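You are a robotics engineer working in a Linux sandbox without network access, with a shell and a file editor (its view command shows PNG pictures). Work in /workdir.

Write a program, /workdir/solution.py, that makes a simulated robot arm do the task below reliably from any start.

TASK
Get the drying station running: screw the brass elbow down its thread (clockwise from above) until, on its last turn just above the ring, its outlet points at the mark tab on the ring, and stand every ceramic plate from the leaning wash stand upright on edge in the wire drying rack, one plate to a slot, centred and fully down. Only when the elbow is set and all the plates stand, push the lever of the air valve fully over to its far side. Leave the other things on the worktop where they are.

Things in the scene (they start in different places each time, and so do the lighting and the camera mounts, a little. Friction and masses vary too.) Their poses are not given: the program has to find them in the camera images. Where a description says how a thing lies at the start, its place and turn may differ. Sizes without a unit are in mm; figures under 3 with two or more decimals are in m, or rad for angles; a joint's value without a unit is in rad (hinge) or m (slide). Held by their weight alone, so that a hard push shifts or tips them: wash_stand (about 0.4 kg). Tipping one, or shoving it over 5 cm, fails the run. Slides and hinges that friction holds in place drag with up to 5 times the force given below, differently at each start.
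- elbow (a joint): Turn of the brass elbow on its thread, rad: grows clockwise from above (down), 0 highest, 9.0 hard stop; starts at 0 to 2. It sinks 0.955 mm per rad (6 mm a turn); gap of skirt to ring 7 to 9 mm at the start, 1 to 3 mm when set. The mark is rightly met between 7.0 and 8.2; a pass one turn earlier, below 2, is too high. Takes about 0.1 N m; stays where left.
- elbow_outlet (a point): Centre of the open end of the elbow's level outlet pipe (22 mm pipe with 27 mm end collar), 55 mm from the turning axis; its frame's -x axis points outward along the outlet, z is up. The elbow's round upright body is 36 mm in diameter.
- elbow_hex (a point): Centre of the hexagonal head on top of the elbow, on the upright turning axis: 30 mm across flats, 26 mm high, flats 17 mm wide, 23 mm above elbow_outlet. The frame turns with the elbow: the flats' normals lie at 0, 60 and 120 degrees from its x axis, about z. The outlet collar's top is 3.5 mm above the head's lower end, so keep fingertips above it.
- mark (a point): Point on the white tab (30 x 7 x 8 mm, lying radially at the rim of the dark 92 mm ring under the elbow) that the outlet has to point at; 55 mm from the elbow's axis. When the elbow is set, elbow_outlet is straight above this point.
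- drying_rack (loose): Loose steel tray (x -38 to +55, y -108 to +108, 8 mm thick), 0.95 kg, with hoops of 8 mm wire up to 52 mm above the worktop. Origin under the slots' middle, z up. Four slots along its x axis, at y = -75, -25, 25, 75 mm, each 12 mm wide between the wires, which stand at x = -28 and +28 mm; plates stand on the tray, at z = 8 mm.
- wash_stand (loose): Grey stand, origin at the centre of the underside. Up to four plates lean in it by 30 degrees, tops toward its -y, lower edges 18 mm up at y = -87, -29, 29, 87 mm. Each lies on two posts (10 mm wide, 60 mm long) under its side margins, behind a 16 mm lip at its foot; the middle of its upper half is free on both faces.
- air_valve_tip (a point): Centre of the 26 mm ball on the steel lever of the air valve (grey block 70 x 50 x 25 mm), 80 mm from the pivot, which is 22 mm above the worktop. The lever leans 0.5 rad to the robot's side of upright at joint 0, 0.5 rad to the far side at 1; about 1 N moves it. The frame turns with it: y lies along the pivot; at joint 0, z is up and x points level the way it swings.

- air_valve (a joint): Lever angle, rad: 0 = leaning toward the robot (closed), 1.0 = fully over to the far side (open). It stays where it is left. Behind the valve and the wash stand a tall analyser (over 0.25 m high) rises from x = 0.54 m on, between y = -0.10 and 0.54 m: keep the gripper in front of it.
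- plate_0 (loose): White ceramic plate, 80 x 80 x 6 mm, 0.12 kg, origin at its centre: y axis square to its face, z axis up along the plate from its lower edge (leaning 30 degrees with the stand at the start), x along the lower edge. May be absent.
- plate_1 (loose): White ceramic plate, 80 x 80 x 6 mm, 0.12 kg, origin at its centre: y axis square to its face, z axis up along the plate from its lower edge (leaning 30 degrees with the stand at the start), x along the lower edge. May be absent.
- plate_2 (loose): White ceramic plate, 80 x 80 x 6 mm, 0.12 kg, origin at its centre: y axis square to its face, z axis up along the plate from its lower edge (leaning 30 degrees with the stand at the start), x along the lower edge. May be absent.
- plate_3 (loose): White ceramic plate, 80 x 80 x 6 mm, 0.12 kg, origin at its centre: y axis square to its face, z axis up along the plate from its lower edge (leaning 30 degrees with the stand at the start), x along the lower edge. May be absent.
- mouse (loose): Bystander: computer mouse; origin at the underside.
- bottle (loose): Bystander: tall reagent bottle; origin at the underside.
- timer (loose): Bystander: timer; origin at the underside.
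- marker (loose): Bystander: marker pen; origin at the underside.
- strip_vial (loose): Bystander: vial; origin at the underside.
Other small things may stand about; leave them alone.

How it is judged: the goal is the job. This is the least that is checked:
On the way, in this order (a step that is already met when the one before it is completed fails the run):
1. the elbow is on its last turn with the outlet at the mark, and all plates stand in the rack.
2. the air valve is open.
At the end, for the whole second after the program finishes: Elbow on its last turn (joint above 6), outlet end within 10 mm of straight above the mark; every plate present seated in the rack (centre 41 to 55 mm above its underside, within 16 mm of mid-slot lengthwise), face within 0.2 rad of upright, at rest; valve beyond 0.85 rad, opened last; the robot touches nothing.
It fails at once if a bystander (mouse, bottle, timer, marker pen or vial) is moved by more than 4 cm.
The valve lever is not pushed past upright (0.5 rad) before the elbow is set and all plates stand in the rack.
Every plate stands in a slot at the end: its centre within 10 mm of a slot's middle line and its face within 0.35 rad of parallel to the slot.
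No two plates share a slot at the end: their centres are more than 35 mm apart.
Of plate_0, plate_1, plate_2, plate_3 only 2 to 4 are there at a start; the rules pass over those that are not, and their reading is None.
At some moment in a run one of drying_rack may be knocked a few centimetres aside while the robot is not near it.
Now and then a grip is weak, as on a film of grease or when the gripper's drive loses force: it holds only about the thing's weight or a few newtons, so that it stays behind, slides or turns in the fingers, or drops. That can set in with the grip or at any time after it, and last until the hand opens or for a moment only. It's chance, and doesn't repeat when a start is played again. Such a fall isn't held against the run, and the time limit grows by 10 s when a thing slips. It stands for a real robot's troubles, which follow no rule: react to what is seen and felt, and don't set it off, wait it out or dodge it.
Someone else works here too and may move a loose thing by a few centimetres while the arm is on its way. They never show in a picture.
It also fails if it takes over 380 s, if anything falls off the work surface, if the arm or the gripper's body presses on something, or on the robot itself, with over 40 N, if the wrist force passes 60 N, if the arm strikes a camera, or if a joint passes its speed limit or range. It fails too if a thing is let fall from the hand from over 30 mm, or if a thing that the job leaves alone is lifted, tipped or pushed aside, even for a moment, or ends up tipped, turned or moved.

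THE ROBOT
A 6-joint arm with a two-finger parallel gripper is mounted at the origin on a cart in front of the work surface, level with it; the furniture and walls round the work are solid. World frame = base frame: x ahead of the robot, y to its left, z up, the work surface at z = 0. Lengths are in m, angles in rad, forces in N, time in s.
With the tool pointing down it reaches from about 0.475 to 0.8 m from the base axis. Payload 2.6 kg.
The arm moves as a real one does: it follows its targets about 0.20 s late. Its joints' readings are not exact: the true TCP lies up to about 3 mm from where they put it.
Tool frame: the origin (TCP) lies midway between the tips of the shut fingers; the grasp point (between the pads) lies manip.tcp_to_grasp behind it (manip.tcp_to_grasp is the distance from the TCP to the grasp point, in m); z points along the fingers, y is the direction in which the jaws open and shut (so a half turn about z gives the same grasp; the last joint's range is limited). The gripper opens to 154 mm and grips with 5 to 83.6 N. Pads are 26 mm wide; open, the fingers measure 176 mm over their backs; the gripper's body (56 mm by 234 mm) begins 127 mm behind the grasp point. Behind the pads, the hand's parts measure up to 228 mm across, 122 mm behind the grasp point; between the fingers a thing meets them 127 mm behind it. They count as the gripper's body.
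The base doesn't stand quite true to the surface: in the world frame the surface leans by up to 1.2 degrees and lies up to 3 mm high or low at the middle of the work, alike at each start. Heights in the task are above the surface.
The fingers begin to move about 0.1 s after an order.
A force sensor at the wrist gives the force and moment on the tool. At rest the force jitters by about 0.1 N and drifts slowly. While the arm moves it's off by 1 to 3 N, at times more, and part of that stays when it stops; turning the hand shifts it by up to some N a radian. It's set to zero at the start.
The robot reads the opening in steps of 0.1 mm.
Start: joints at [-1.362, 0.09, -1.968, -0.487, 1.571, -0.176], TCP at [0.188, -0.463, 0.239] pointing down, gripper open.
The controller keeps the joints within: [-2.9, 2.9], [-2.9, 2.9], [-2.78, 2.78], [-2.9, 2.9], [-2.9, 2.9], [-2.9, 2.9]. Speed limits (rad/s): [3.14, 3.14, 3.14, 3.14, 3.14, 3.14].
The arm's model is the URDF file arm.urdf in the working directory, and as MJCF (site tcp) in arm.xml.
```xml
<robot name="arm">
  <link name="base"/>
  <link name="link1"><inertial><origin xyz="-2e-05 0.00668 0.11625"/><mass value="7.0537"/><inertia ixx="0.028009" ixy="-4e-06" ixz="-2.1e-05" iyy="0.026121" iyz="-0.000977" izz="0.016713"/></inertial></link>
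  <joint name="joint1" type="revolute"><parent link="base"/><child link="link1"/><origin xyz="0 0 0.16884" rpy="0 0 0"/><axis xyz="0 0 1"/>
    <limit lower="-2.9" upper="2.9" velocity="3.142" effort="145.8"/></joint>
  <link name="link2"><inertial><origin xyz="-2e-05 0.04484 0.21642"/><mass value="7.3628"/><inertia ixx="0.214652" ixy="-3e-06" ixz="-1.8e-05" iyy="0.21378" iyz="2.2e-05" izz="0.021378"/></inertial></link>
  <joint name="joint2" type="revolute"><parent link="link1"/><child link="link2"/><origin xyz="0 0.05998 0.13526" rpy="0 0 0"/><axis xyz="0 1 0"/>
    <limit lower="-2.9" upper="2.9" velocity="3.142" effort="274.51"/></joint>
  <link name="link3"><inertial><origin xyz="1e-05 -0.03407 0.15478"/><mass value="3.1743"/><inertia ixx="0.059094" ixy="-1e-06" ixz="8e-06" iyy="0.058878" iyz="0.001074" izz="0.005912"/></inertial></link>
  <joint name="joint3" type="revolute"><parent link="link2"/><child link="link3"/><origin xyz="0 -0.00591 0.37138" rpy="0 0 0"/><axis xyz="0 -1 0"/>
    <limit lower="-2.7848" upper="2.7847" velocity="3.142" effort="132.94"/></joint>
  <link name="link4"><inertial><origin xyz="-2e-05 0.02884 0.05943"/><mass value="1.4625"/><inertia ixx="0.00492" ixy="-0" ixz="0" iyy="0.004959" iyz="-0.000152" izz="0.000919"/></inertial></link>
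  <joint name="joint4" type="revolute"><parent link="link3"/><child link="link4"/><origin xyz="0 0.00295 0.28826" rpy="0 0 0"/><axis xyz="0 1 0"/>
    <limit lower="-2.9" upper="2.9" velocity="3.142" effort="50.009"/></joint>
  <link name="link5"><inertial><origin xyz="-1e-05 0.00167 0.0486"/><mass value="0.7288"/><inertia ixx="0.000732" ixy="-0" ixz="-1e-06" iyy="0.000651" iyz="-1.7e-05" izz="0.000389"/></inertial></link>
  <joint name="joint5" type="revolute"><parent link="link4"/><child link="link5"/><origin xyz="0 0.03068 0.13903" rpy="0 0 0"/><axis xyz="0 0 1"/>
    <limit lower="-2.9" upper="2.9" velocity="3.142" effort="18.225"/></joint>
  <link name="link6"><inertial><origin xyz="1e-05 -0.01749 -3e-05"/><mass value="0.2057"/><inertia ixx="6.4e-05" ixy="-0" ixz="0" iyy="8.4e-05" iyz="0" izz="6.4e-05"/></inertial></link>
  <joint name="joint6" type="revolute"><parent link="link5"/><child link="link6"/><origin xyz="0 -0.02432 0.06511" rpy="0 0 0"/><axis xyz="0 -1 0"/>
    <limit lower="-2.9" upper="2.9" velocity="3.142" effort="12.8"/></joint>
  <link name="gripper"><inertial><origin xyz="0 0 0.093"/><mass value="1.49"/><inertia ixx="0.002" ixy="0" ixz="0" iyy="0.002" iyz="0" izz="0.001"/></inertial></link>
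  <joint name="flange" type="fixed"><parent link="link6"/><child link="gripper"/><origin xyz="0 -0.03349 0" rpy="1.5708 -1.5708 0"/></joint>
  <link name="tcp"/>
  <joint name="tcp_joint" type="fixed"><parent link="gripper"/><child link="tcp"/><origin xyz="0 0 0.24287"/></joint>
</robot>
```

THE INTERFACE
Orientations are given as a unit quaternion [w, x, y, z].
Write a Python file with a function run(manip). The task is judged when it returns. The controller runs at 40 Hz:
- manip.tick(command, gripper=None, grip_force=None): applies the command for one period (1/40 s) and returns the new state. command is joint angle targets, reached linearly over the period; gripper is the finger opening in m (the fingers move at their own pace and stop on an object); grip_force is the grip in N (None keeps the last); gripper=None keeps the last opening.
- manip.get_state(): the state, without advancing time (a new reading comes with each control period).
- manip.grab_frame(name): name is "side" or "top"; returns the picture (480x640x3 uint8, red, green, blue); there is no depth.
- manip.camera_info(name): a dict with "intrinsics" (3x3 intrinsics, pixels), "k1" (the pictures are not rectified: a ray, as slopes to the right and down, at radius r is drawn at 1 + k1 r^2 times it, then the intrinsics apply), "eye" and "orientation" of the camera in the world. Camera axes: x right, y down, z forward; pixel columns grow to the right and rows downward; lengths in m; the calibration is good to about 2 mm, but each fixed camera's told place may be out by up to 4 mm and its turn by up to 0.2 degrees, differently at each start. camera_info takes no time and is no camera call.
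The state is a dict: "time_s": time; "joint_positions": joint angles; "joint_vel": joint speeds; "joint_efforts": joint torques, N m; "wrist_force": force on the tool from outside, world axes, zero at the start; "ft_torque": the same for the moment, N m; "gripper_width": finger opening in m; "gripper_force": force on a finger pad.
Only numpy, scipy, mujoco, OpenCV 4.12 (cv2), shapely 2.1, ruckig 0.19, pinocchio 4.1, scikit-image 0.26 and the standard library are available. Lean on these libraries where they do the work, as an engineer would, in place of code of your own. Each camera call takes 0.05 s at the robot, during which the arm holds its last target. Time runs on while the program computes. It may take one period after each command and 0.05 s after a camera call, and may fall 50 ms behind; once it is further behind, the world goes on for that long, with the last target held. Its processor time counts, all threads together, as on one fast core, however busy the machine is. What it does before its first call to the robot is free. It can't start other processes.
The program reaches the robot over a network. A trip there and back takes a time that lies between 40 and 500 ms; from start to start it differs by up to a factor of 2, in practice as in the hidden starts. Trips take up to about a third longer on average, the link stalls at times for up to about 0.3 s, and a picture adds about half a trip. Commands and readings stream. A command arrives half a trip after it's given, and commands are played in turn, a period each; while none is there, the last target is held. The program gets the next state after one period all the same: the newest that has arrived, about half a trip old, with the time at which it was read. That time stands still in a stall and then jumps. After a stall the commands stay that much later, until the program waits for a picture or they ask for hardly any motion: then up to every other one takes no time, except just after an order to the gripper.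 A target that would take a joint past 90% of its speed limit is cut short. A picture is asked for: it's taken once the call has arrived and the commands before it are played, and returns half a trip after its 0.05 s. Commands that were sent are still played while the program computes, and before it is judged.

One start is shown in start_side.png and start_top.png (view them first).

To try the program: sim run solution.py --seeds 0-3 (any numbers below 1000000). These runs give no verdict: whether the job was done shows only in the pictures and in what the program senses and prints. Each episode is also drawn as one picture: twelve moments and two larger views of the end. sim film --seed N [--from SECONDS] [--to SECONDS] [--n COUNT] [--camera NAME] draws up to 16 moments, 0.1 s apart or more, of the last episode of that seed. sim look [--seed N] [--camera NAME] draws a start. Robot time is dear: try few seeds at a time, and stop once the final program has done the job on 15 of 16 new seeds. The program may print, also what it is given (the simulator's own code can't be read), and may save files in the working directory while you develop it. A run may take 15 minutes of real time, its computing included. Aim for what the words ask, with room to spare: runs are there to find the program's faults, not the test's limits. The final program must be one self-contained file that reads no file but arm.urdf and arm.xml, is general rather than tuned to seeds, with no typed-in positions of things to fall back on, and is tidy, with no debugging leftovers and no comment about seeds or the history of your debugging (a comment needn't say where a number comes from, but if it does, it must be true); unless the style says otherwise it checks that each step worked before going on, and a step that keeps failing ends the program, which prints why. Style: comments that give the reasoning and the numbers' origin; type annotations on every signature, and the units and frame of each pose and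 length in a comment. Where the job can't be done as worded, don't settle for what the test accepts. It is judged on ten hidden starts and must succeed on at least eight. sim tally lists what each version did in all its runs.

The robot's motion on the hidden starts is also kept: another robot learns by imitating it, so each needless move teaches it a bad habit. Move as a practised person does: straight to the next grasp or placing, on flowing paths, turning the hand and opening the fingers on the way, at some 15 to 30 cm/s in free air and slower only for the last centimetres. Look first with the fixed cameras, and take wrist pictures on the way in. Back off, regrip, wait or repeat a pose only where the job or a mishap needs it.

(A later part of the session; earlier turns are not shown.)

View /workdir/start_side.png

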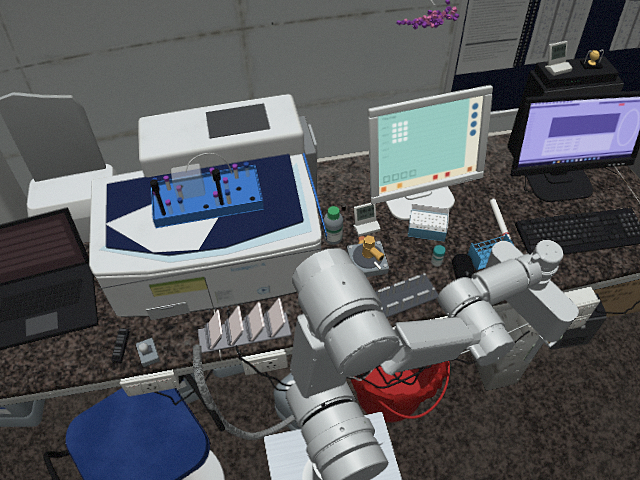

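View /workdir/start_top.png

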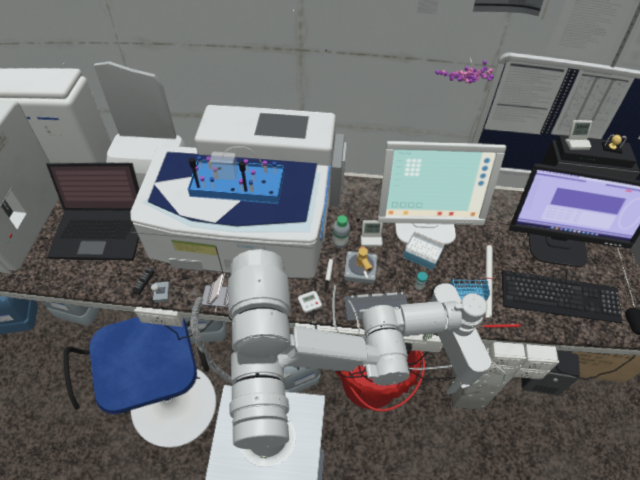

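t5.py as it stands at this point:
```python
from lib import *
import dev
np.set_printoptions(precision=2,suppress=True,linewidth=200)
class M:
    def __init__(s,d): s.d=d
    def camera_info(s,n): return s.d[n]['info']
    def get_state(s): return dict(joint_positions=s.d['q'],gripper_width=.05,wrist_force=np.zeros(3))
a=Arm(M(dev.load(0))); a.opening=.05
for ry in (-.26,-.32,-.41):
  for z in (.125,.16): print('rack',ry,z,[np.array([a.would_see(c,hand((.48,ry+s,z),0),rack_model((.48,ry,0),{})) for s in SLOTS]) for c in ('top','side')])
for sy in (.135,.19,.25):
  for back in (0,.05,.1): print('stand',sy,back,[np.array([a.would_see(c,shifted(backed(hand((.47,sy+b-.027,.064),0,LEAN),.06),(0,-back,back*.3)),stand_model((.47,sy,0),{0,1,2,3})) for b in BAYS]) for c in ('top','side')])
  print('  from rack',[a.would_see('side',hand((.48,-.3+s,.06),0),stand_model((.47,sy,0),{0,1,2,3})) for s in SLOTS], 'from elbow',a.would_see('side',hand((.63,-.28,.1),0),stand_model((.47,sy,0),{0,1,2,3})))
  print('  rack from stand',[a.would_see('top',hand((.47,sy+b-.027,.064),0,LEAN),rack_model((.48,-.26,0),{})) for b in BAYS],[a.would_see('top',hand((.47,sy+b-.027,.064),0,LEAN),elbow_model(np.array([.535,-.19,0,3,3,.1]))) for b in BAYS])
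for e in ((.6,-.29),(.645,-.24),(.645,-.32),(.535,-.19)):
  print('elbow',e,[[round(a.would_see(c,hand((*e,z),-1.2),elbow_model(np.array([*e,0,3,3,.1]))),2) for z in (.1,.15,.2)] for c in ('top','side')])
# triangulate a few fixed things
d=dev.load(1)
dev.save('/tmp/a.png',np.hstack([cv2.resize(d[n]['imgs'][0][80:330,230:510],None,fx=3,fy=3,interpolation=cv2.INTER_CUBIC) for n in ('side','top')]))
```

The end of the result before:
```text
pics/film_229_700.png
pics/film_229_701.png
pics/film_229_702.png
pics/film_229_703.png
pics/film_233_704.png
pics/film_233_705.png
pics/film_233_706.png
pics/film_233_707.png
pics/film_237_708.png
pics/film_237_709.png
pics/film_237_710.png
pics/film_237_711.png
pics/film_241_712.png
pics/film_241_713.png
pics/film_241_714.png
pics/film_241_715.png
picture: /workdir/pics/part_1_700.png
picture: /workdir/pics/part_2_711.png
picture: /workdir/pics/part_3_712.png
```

```bash
cd /workdir && for s in $(seq 700 715); do p=$(sim look --seed $s --camera side | grep -o "/workdir.*png"); cp $p /tmp/l$s.png; p=$(sim look --seed $s --camera top | grep -o "/workdir.*png"); cp $p /tmp/t$s.png; done; python - <<'E'
import cv2,glob,numpy as np
ims=[]
print(cv2.imread('/tmp/t700.png').shape)
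for s in range(700,716):
    f=sorted(glob.glob(f'pics/film_*_{s}.png'))[-1]; im=cv2.imread(f,0)
    row=[]
    for name,e in (('t',im[675:,:600]),):
        a=cv2.resize(cv2.imread(f'/tmp/{name}{s}.png',0),(600,450),interpolation=cv2.INTER_AREA)
        c=np.dstack([e,e,a])[195:300,190:430]; row.append(cv2.resize(c,None,fx=2.6,fy=2.6,interpolation=cv2.INTER_CUBIC))
    c=np.hstack(row); cv2.putText(c,str(s),(5,22),0,.8,(0,255,255),2); ims.append(c)
while len(ims)%3: ims.append(0*ims[0])
cv2.imwrite('/tmp/a.png',np.vstack([np.hstack(ims[i:i+3]) for i in range(0,len(ims),3)]))
E
```

View /tmp/a.png

View /workdir/pics/film_156_30.png

```text
(480, 640, 3)
```

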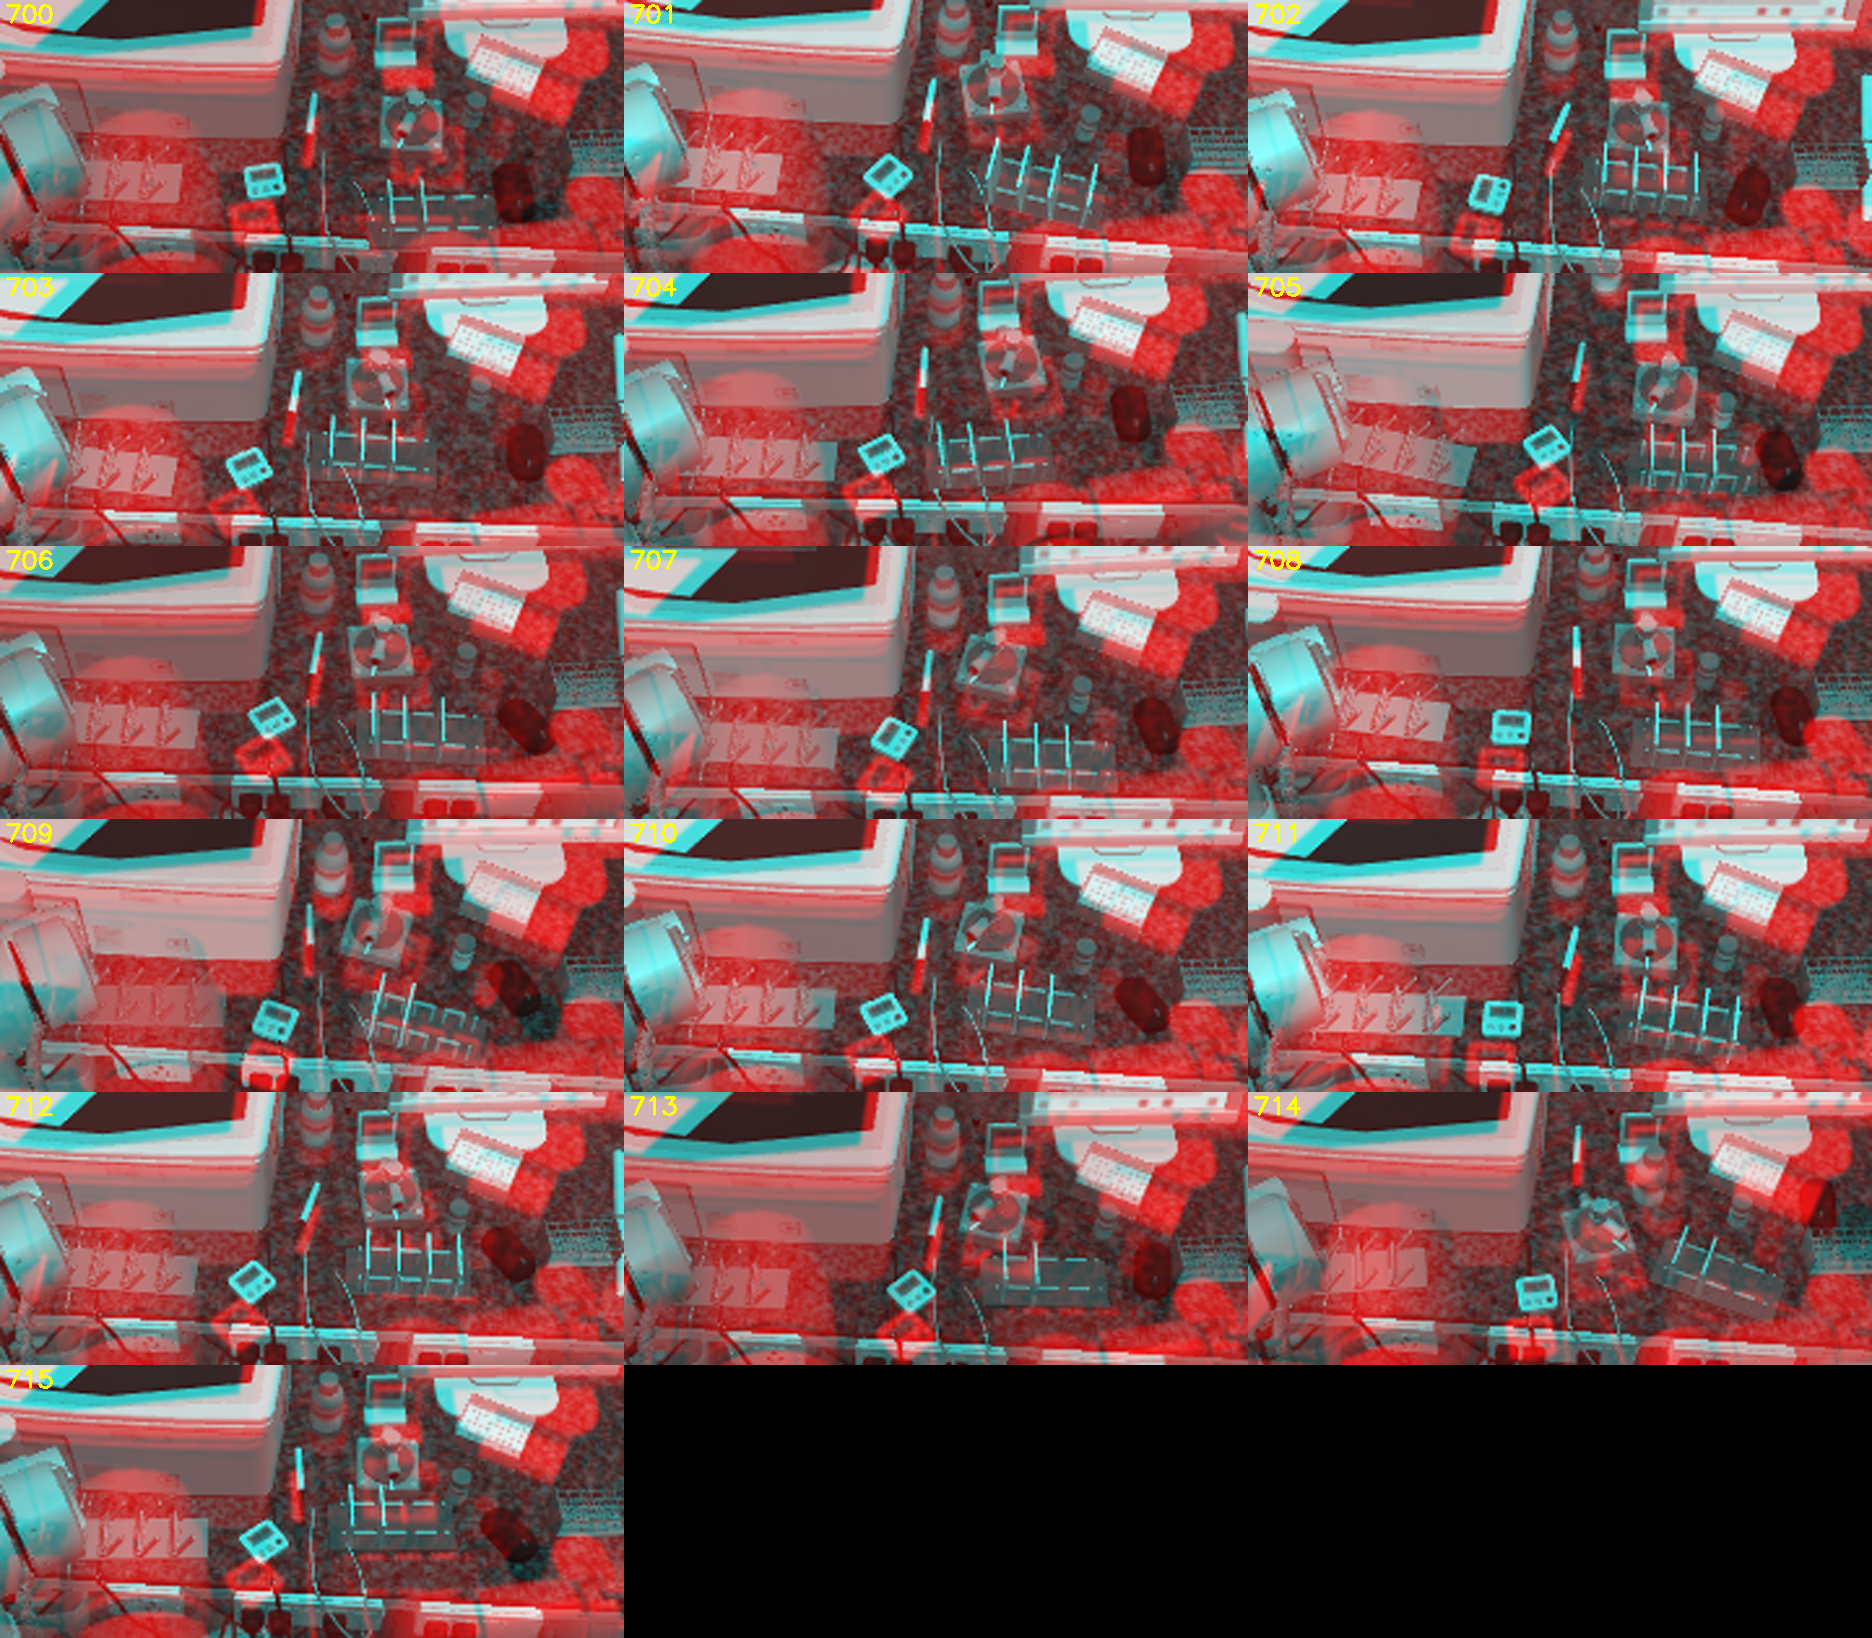

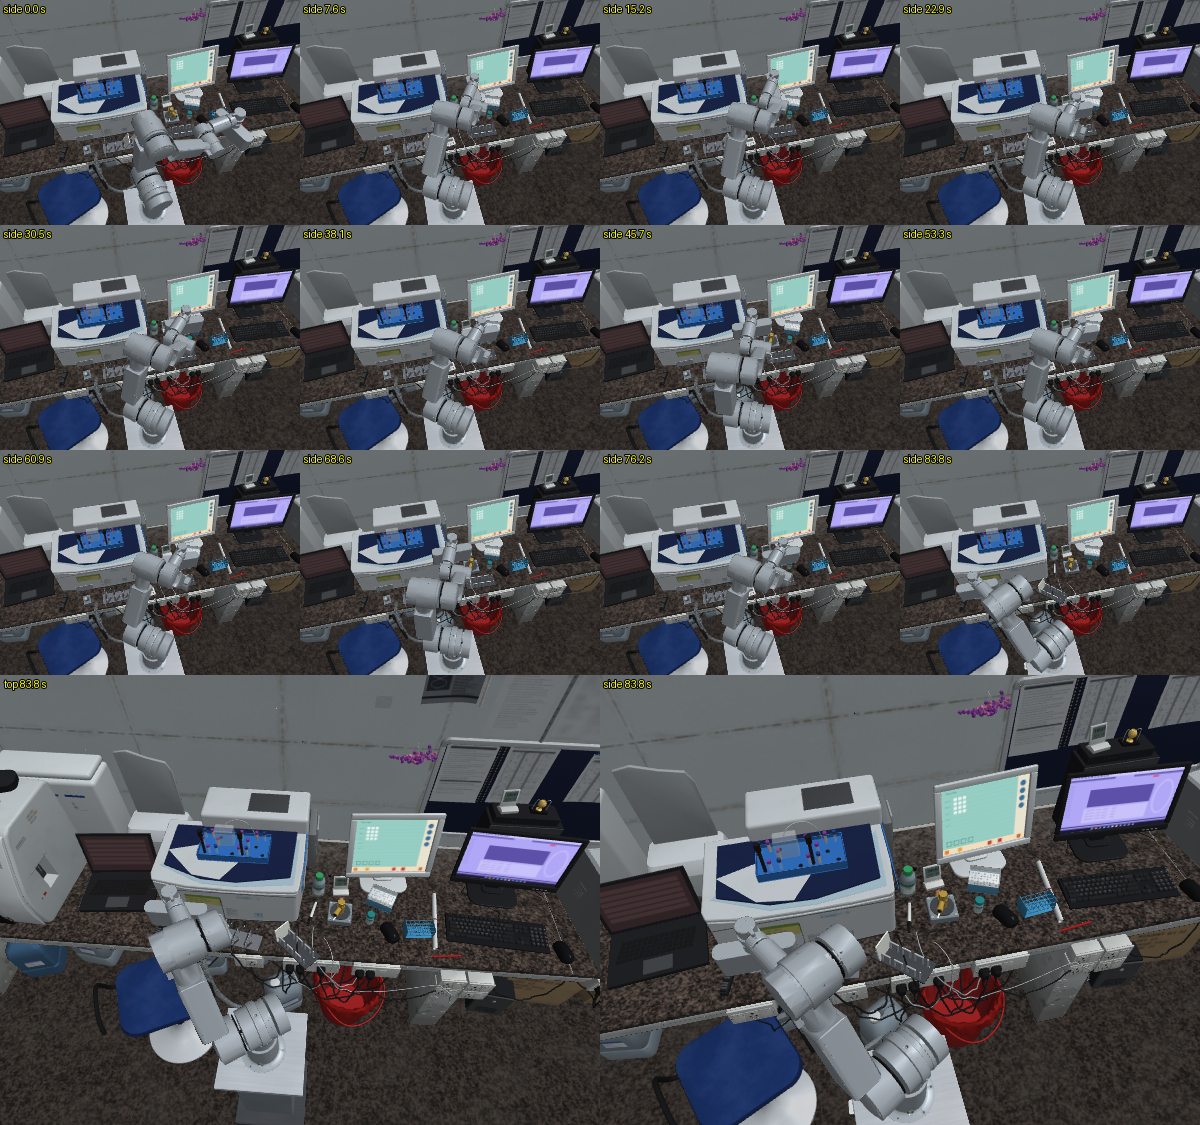

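```bash
cd /workdir && for s in $(seq 700 715); do p=$(sim film --seed $s --from 0 --to 0.1 --n 1 --camera top | grep -o "/workdir.*png"); cp $p /tmp/t$s.png; p=$(sim film --seed $s --from 0 --to 0.1 --n 1 --camera side | grep -o "/workdir.*png"); cp $p /tmp/l$s.png; done; python - <<'E'
import cv2,glob,numpy as np
print(cv2.imread('/tmp/t700.png').shape)
E
```

```text
(450, 1200, 3)
```

```bash
cd /workdir && python - <<'E'
import cv2,glob,numpy as np
ims=[]
for s in range(700,716):
    f=sorted(glob.glob(f'pics/film_*_{s}.png'))[-1]; im=cv2.imread(f,0); row=[]
    for name,e,box in (('l',im[675:,600:],(205,325,200,440)),):
        a=cv2.imread(f'/tmp/{name}{s}.png',0)[:,:600]
        c=np.dstack([e,e,a])[box[0]:box[1],box[2]:box[3]]; row.append(cv2.resize(c,None,fx=2.6,fy=2.6,interpolation=cv2.INTER_CUBIC))
    c=np.hstack(row); cv2.putText(c,str(s),(5,22),0,.8,(0,255,255),2); ims.append(c)
while len(ims)%3: ims.append(0*ims[0])
cv2.imwrite('/tmp/b.png',np.vstack([np.hstack(ims[i:i+3]) for i in range(0,len(ims),3)]))
ims=[]
for s in range(700,716):
    f=sorted(glob.glob(f'pics/film_*_{s}.png'))[-1]; im=cv2.imread(f,0); row=[]
    for name,e,box in (('t',im[675:,:600],(185,295,190,430)),):
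        a=cv2.imread(f'/tmp/{name}{s}.png',0)[:,:600]
        c=np.dstack([e,e,a])[box[0]:box[1],box[2]:box[3]]; row.append(cv2.resize(c,None,fx=2.6,fy=2.6,interpolation=cv2.INTER_CUBIC))
    c=np.hstack(row); cv2.putText(c,str(s),(5,22),0,.8,(0,255,255),2); ims.append(c)
while len(ims)%3: ims.append(0*ims[0])
cv2.imwrite('/tmp/a.png',np.vstack([np.hstack(ims[i:i+3]) for i in range(0,len(ims),3)]))
E
```

View /tmp/a.png

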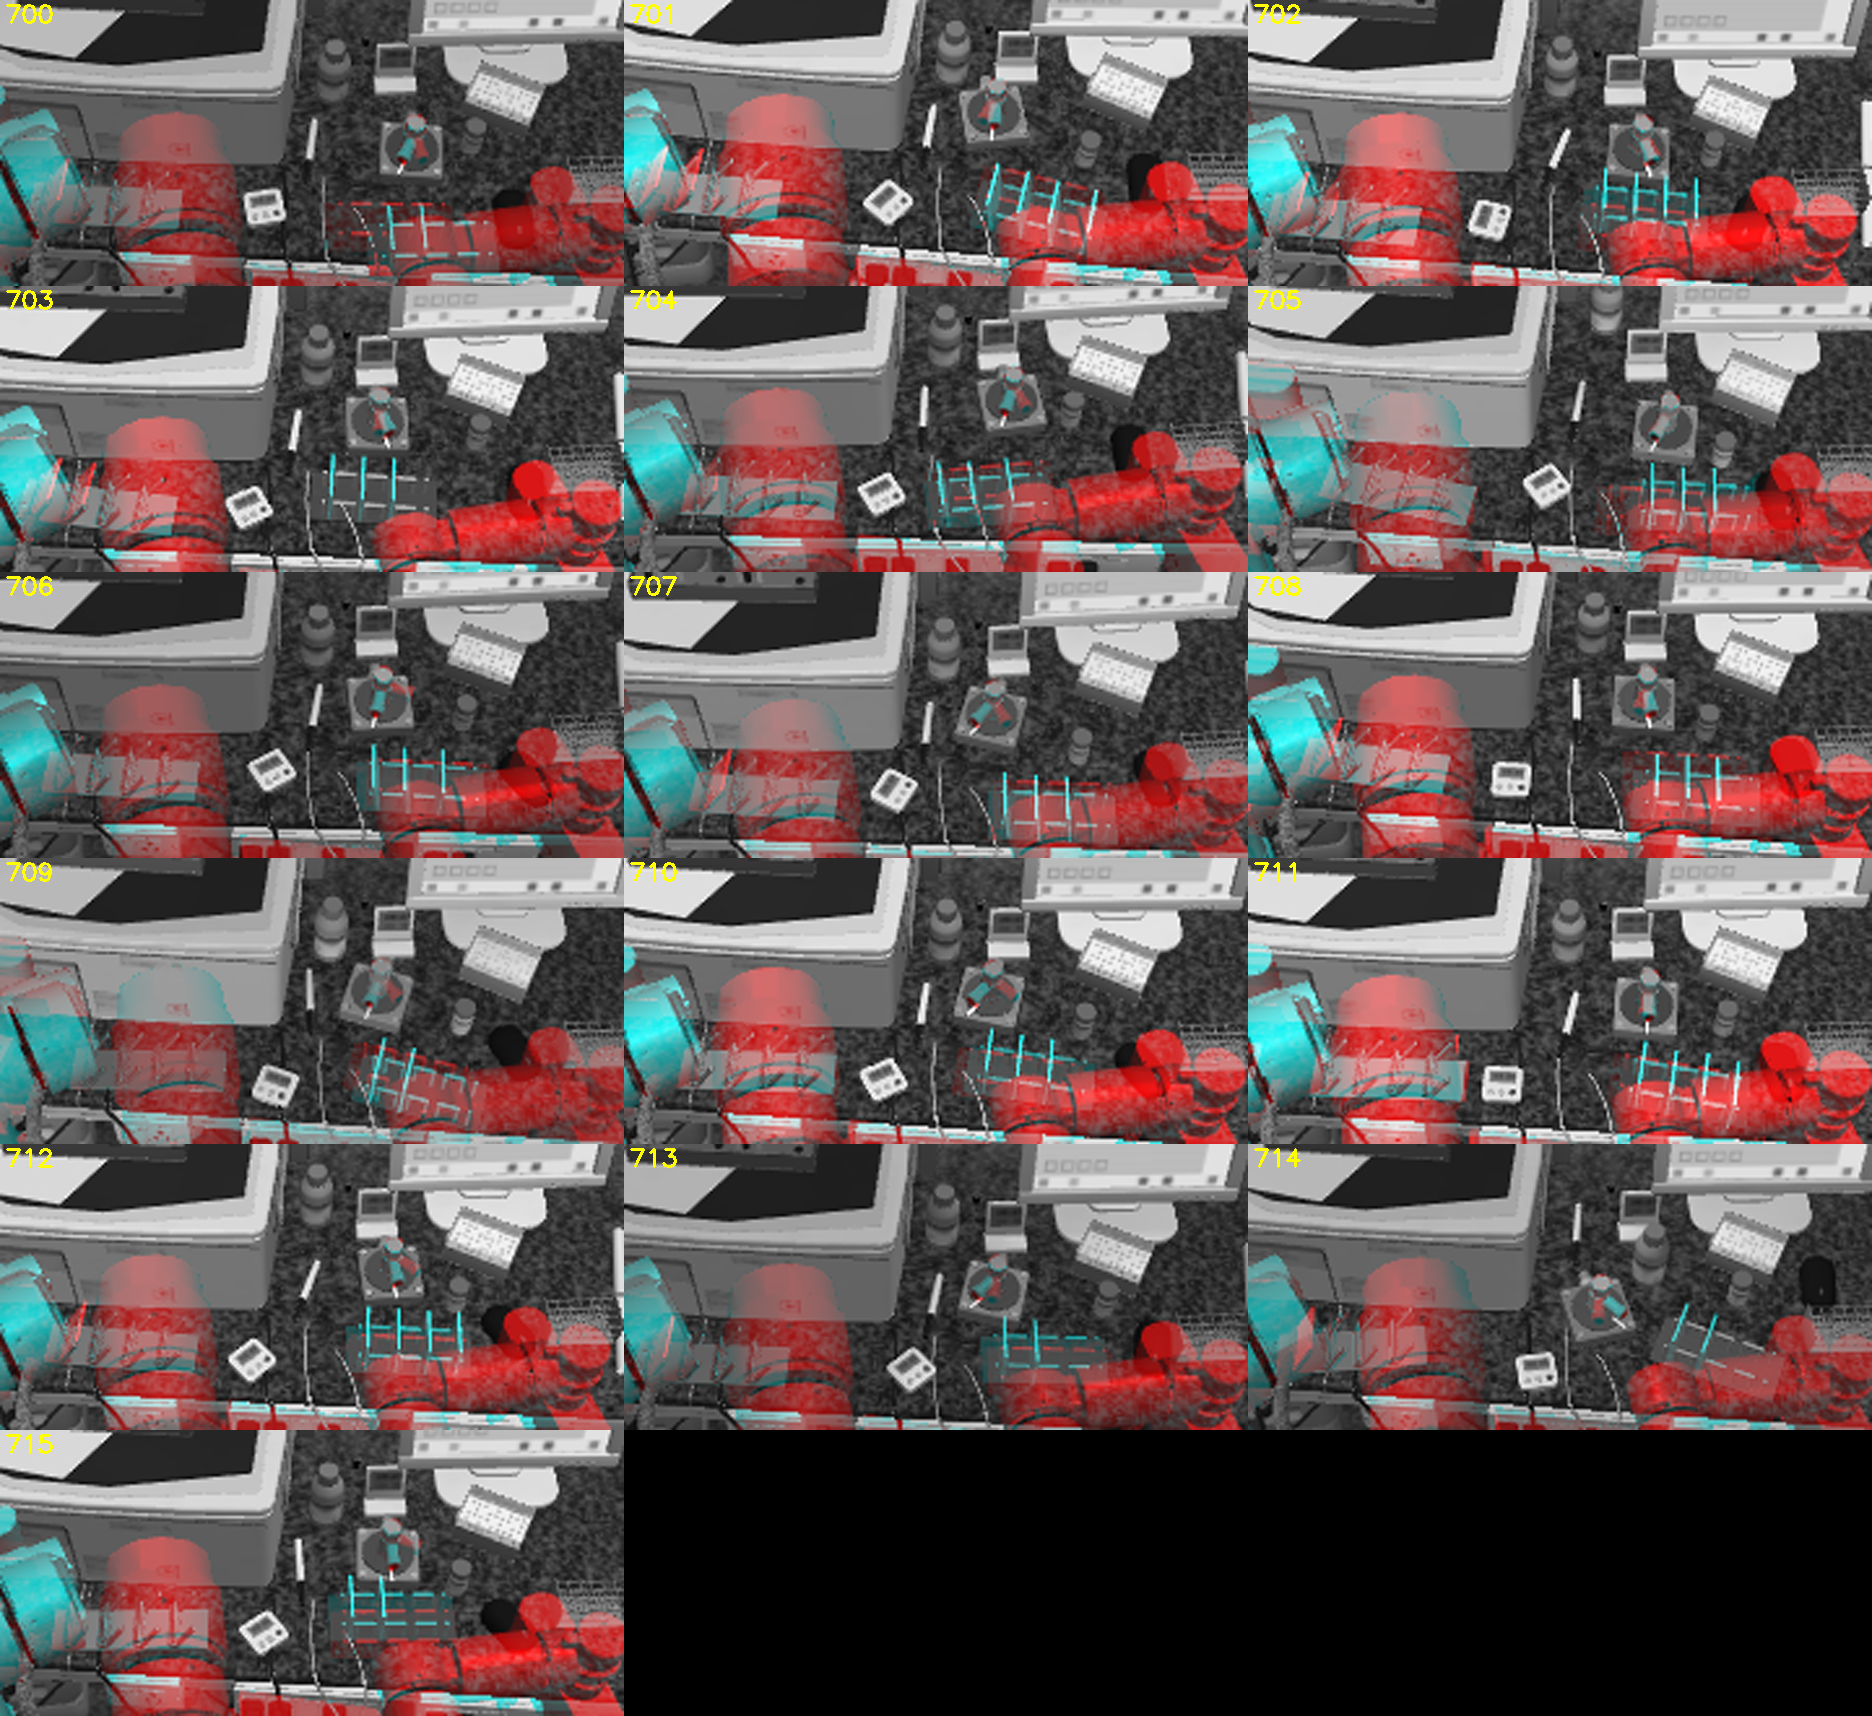

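```bash
cd /workdir && for s in $(seq 700 715); do p=$(sim film --seed $s --from 5 --to 5.1 --n 1 --camera top | grep -o "/workdir.*png"); cp $p /tmp/t$s.png; done; python - <<'E'
import cv2,glob,numpy as np
ims=[]
for s in range(700,716):
    f=sorted(glob.glob(f'pics/film_*_{s}.png'))[-1]; e=cv2.imread(f,0)[675:,:600]
    a=cv2.imread(f'/tmp/t{s}.png',0)[:,:600]; o=np.dstack([e,e,a])
    o=(255*(o/255)**0.7).astype(np.uint8)
    c=np.hstack([cv2.resize(o[235:290,x:x+w],None,fx=4,fy=4,interpolation=cv2.INTER_CUBIC) for x,w in ((195,85),(360,65))])
    cv2.putText(c,str(s),(5,22),0,.8,(0,255,255),2); ims.append(c)
while len(ims)%3: ims.append(0*ims[0])
cv2.imwrite('/tmp/a.png',np.vstack([np.hstack(ims[i:i+3]) for i in range(0,len(ims),3)]))
E
```

View /tmp/a.png

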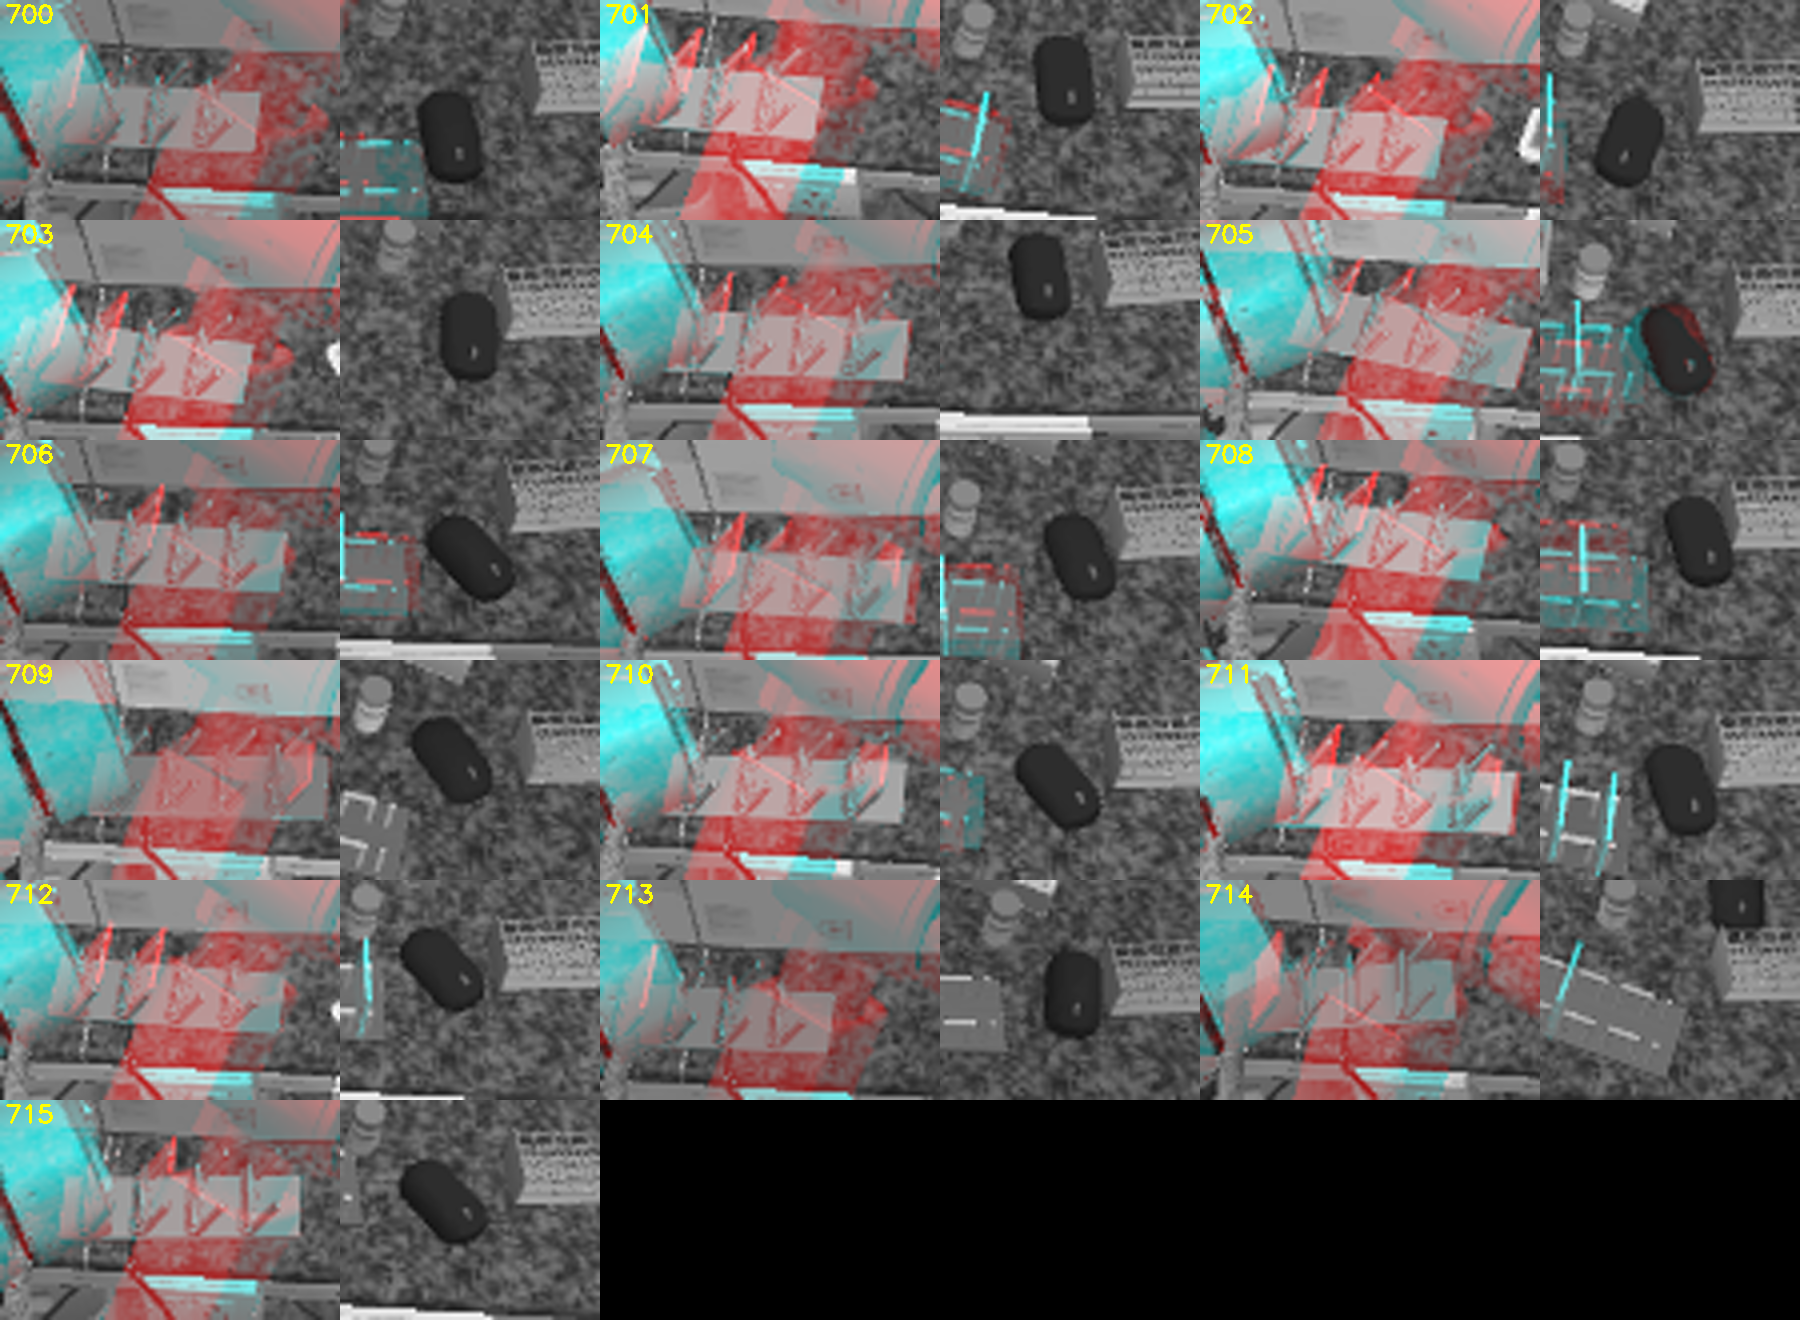

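```bash
cd /workdir && for s in 705 701; do (cat rec.py; echo "# $s") > rec_$s.py; sim run rec_$s.py --seeds $s | cut -c1-200 | grep -E "seed.*ran|peaks|follow|Mishap|moved|data/"; done; sim tally | tail -2
```

```text
seed 705: ran (57.26 s, 1.2 s of it while the program computed)
  peaks (forces smoothed over 0.04 s; joint_speed as a share of its limit): {'wrist_N': 23.82, 'joint_speed': 0.71}; upsets: ['drying_rack was moved 32 mm at 2.0 s', 'drying_rack knocked at 39.9 s']
    13.0     follow ('side', 0.91, [-0.0, -0.0, -0.7])
    16.4     unmoved ('side', True, 0.32)
    20.6     unmoved ('top', True, 0.86)
    22.7     follow ('side', 0.91, [-0.1, 1.1, -3.6])
    25.4     unmoved ('side', True, 0.28)
    26.9     follow ('top', 0.92, [0.1, -0.7, -0.1])
    30.0     unmoved ('top', True, 0.63)
    32.2     follow ('side', 0.92, [-0.1, 1.0, 4.2])
    35.4     unmoved ('side', True, 0.19)
    36.9     follow ('top', 0.93, [0.1, 0.2, -2.5])
    40.6     unmoved ('top', False, 0.48)
    40.6 Mishap: the rack is not where it was.
    42.4     follow ('top', 0.91, [20.1, -22.5, 20.6])
    42.5 The rack has moved by 31 mm.
    46.9     follow ('side', 0.93, [-0.1, 0.1, 4.7])
    51.0     follow ('top', 0.92, [0.1, -0.7, -0.7])
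    55.8     follow ('top', 0.91, [-0.1, 0.2, 0.9])
    data/run_0.40522.pkl
seed 701: ran (70.33 s, 1.39 s of it while the program computed)
  peaks (forces smoothed over 0.04 s; joint_speed as a share of its limit): {'wrist_N': 27.34, 'joint_speed': 0.75}; upsets: ['drying_rack was moved 23 mm at 2.2 s', 'drying_rack knocked at 51.0 s']
    15.5     follow ('side', 0.96, [0.0, -0.0, -0.2])
    18.8     unmoved ('side', True, 0.65)
    23.4     unmoved ('top', True, 0.82)
    25.9     follow ('side', 0.95, [-0.5, 1.8, 3.5])
    28.8     unmoved ('side', True, 0.61)
    30.4     follow ('top', 0.92, [-0.2, -1.3, -3.4])
    33.8     unmoved ('top', True, 0.58)
    36.1     follow ('side', 0.95, [-0.3, 1.3, 4.7])
    39.5     unmoved ('side', True, 0.49)
    41.1     follow ('top', 0.92, [0.0, -0.7, 0.8])
    44.9     unmoved ('top', True, 0.39)
    47.2     follow ('side', 0.94, [0.1, 1.4, 6.1])
    51.0     unmoved ('side', True, 0.35)
    52.8     follow ('top', 0.88, [-7.8, 18.2, 3.4])
    53.0 The rack has moved by 13 mm.
    57.0     unmoved ('top', True, 0.37)
    59.5     follow ('side', 0.93, [0.2, 1.8, 4.7])
    64.0     follow ('top', 0.93, [-0.1, -0.5, 4.2])
    68.8     follow ('top', 0.95, [0.0, -0.3, 0.5])
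    data/run_0.38114.pkl
version 27, rec_705.py: 1 runs, on seeds 705; peak wrist force 24 N, highest fall 0 mm, largest shift of a thing to be left alone 25 mm
version 28, rec_701.py: 1 runs, on seeds 701; peak wrist force 27 N, highest fall 0 mm, largest shift of a thing to be left alone 7 mm
```

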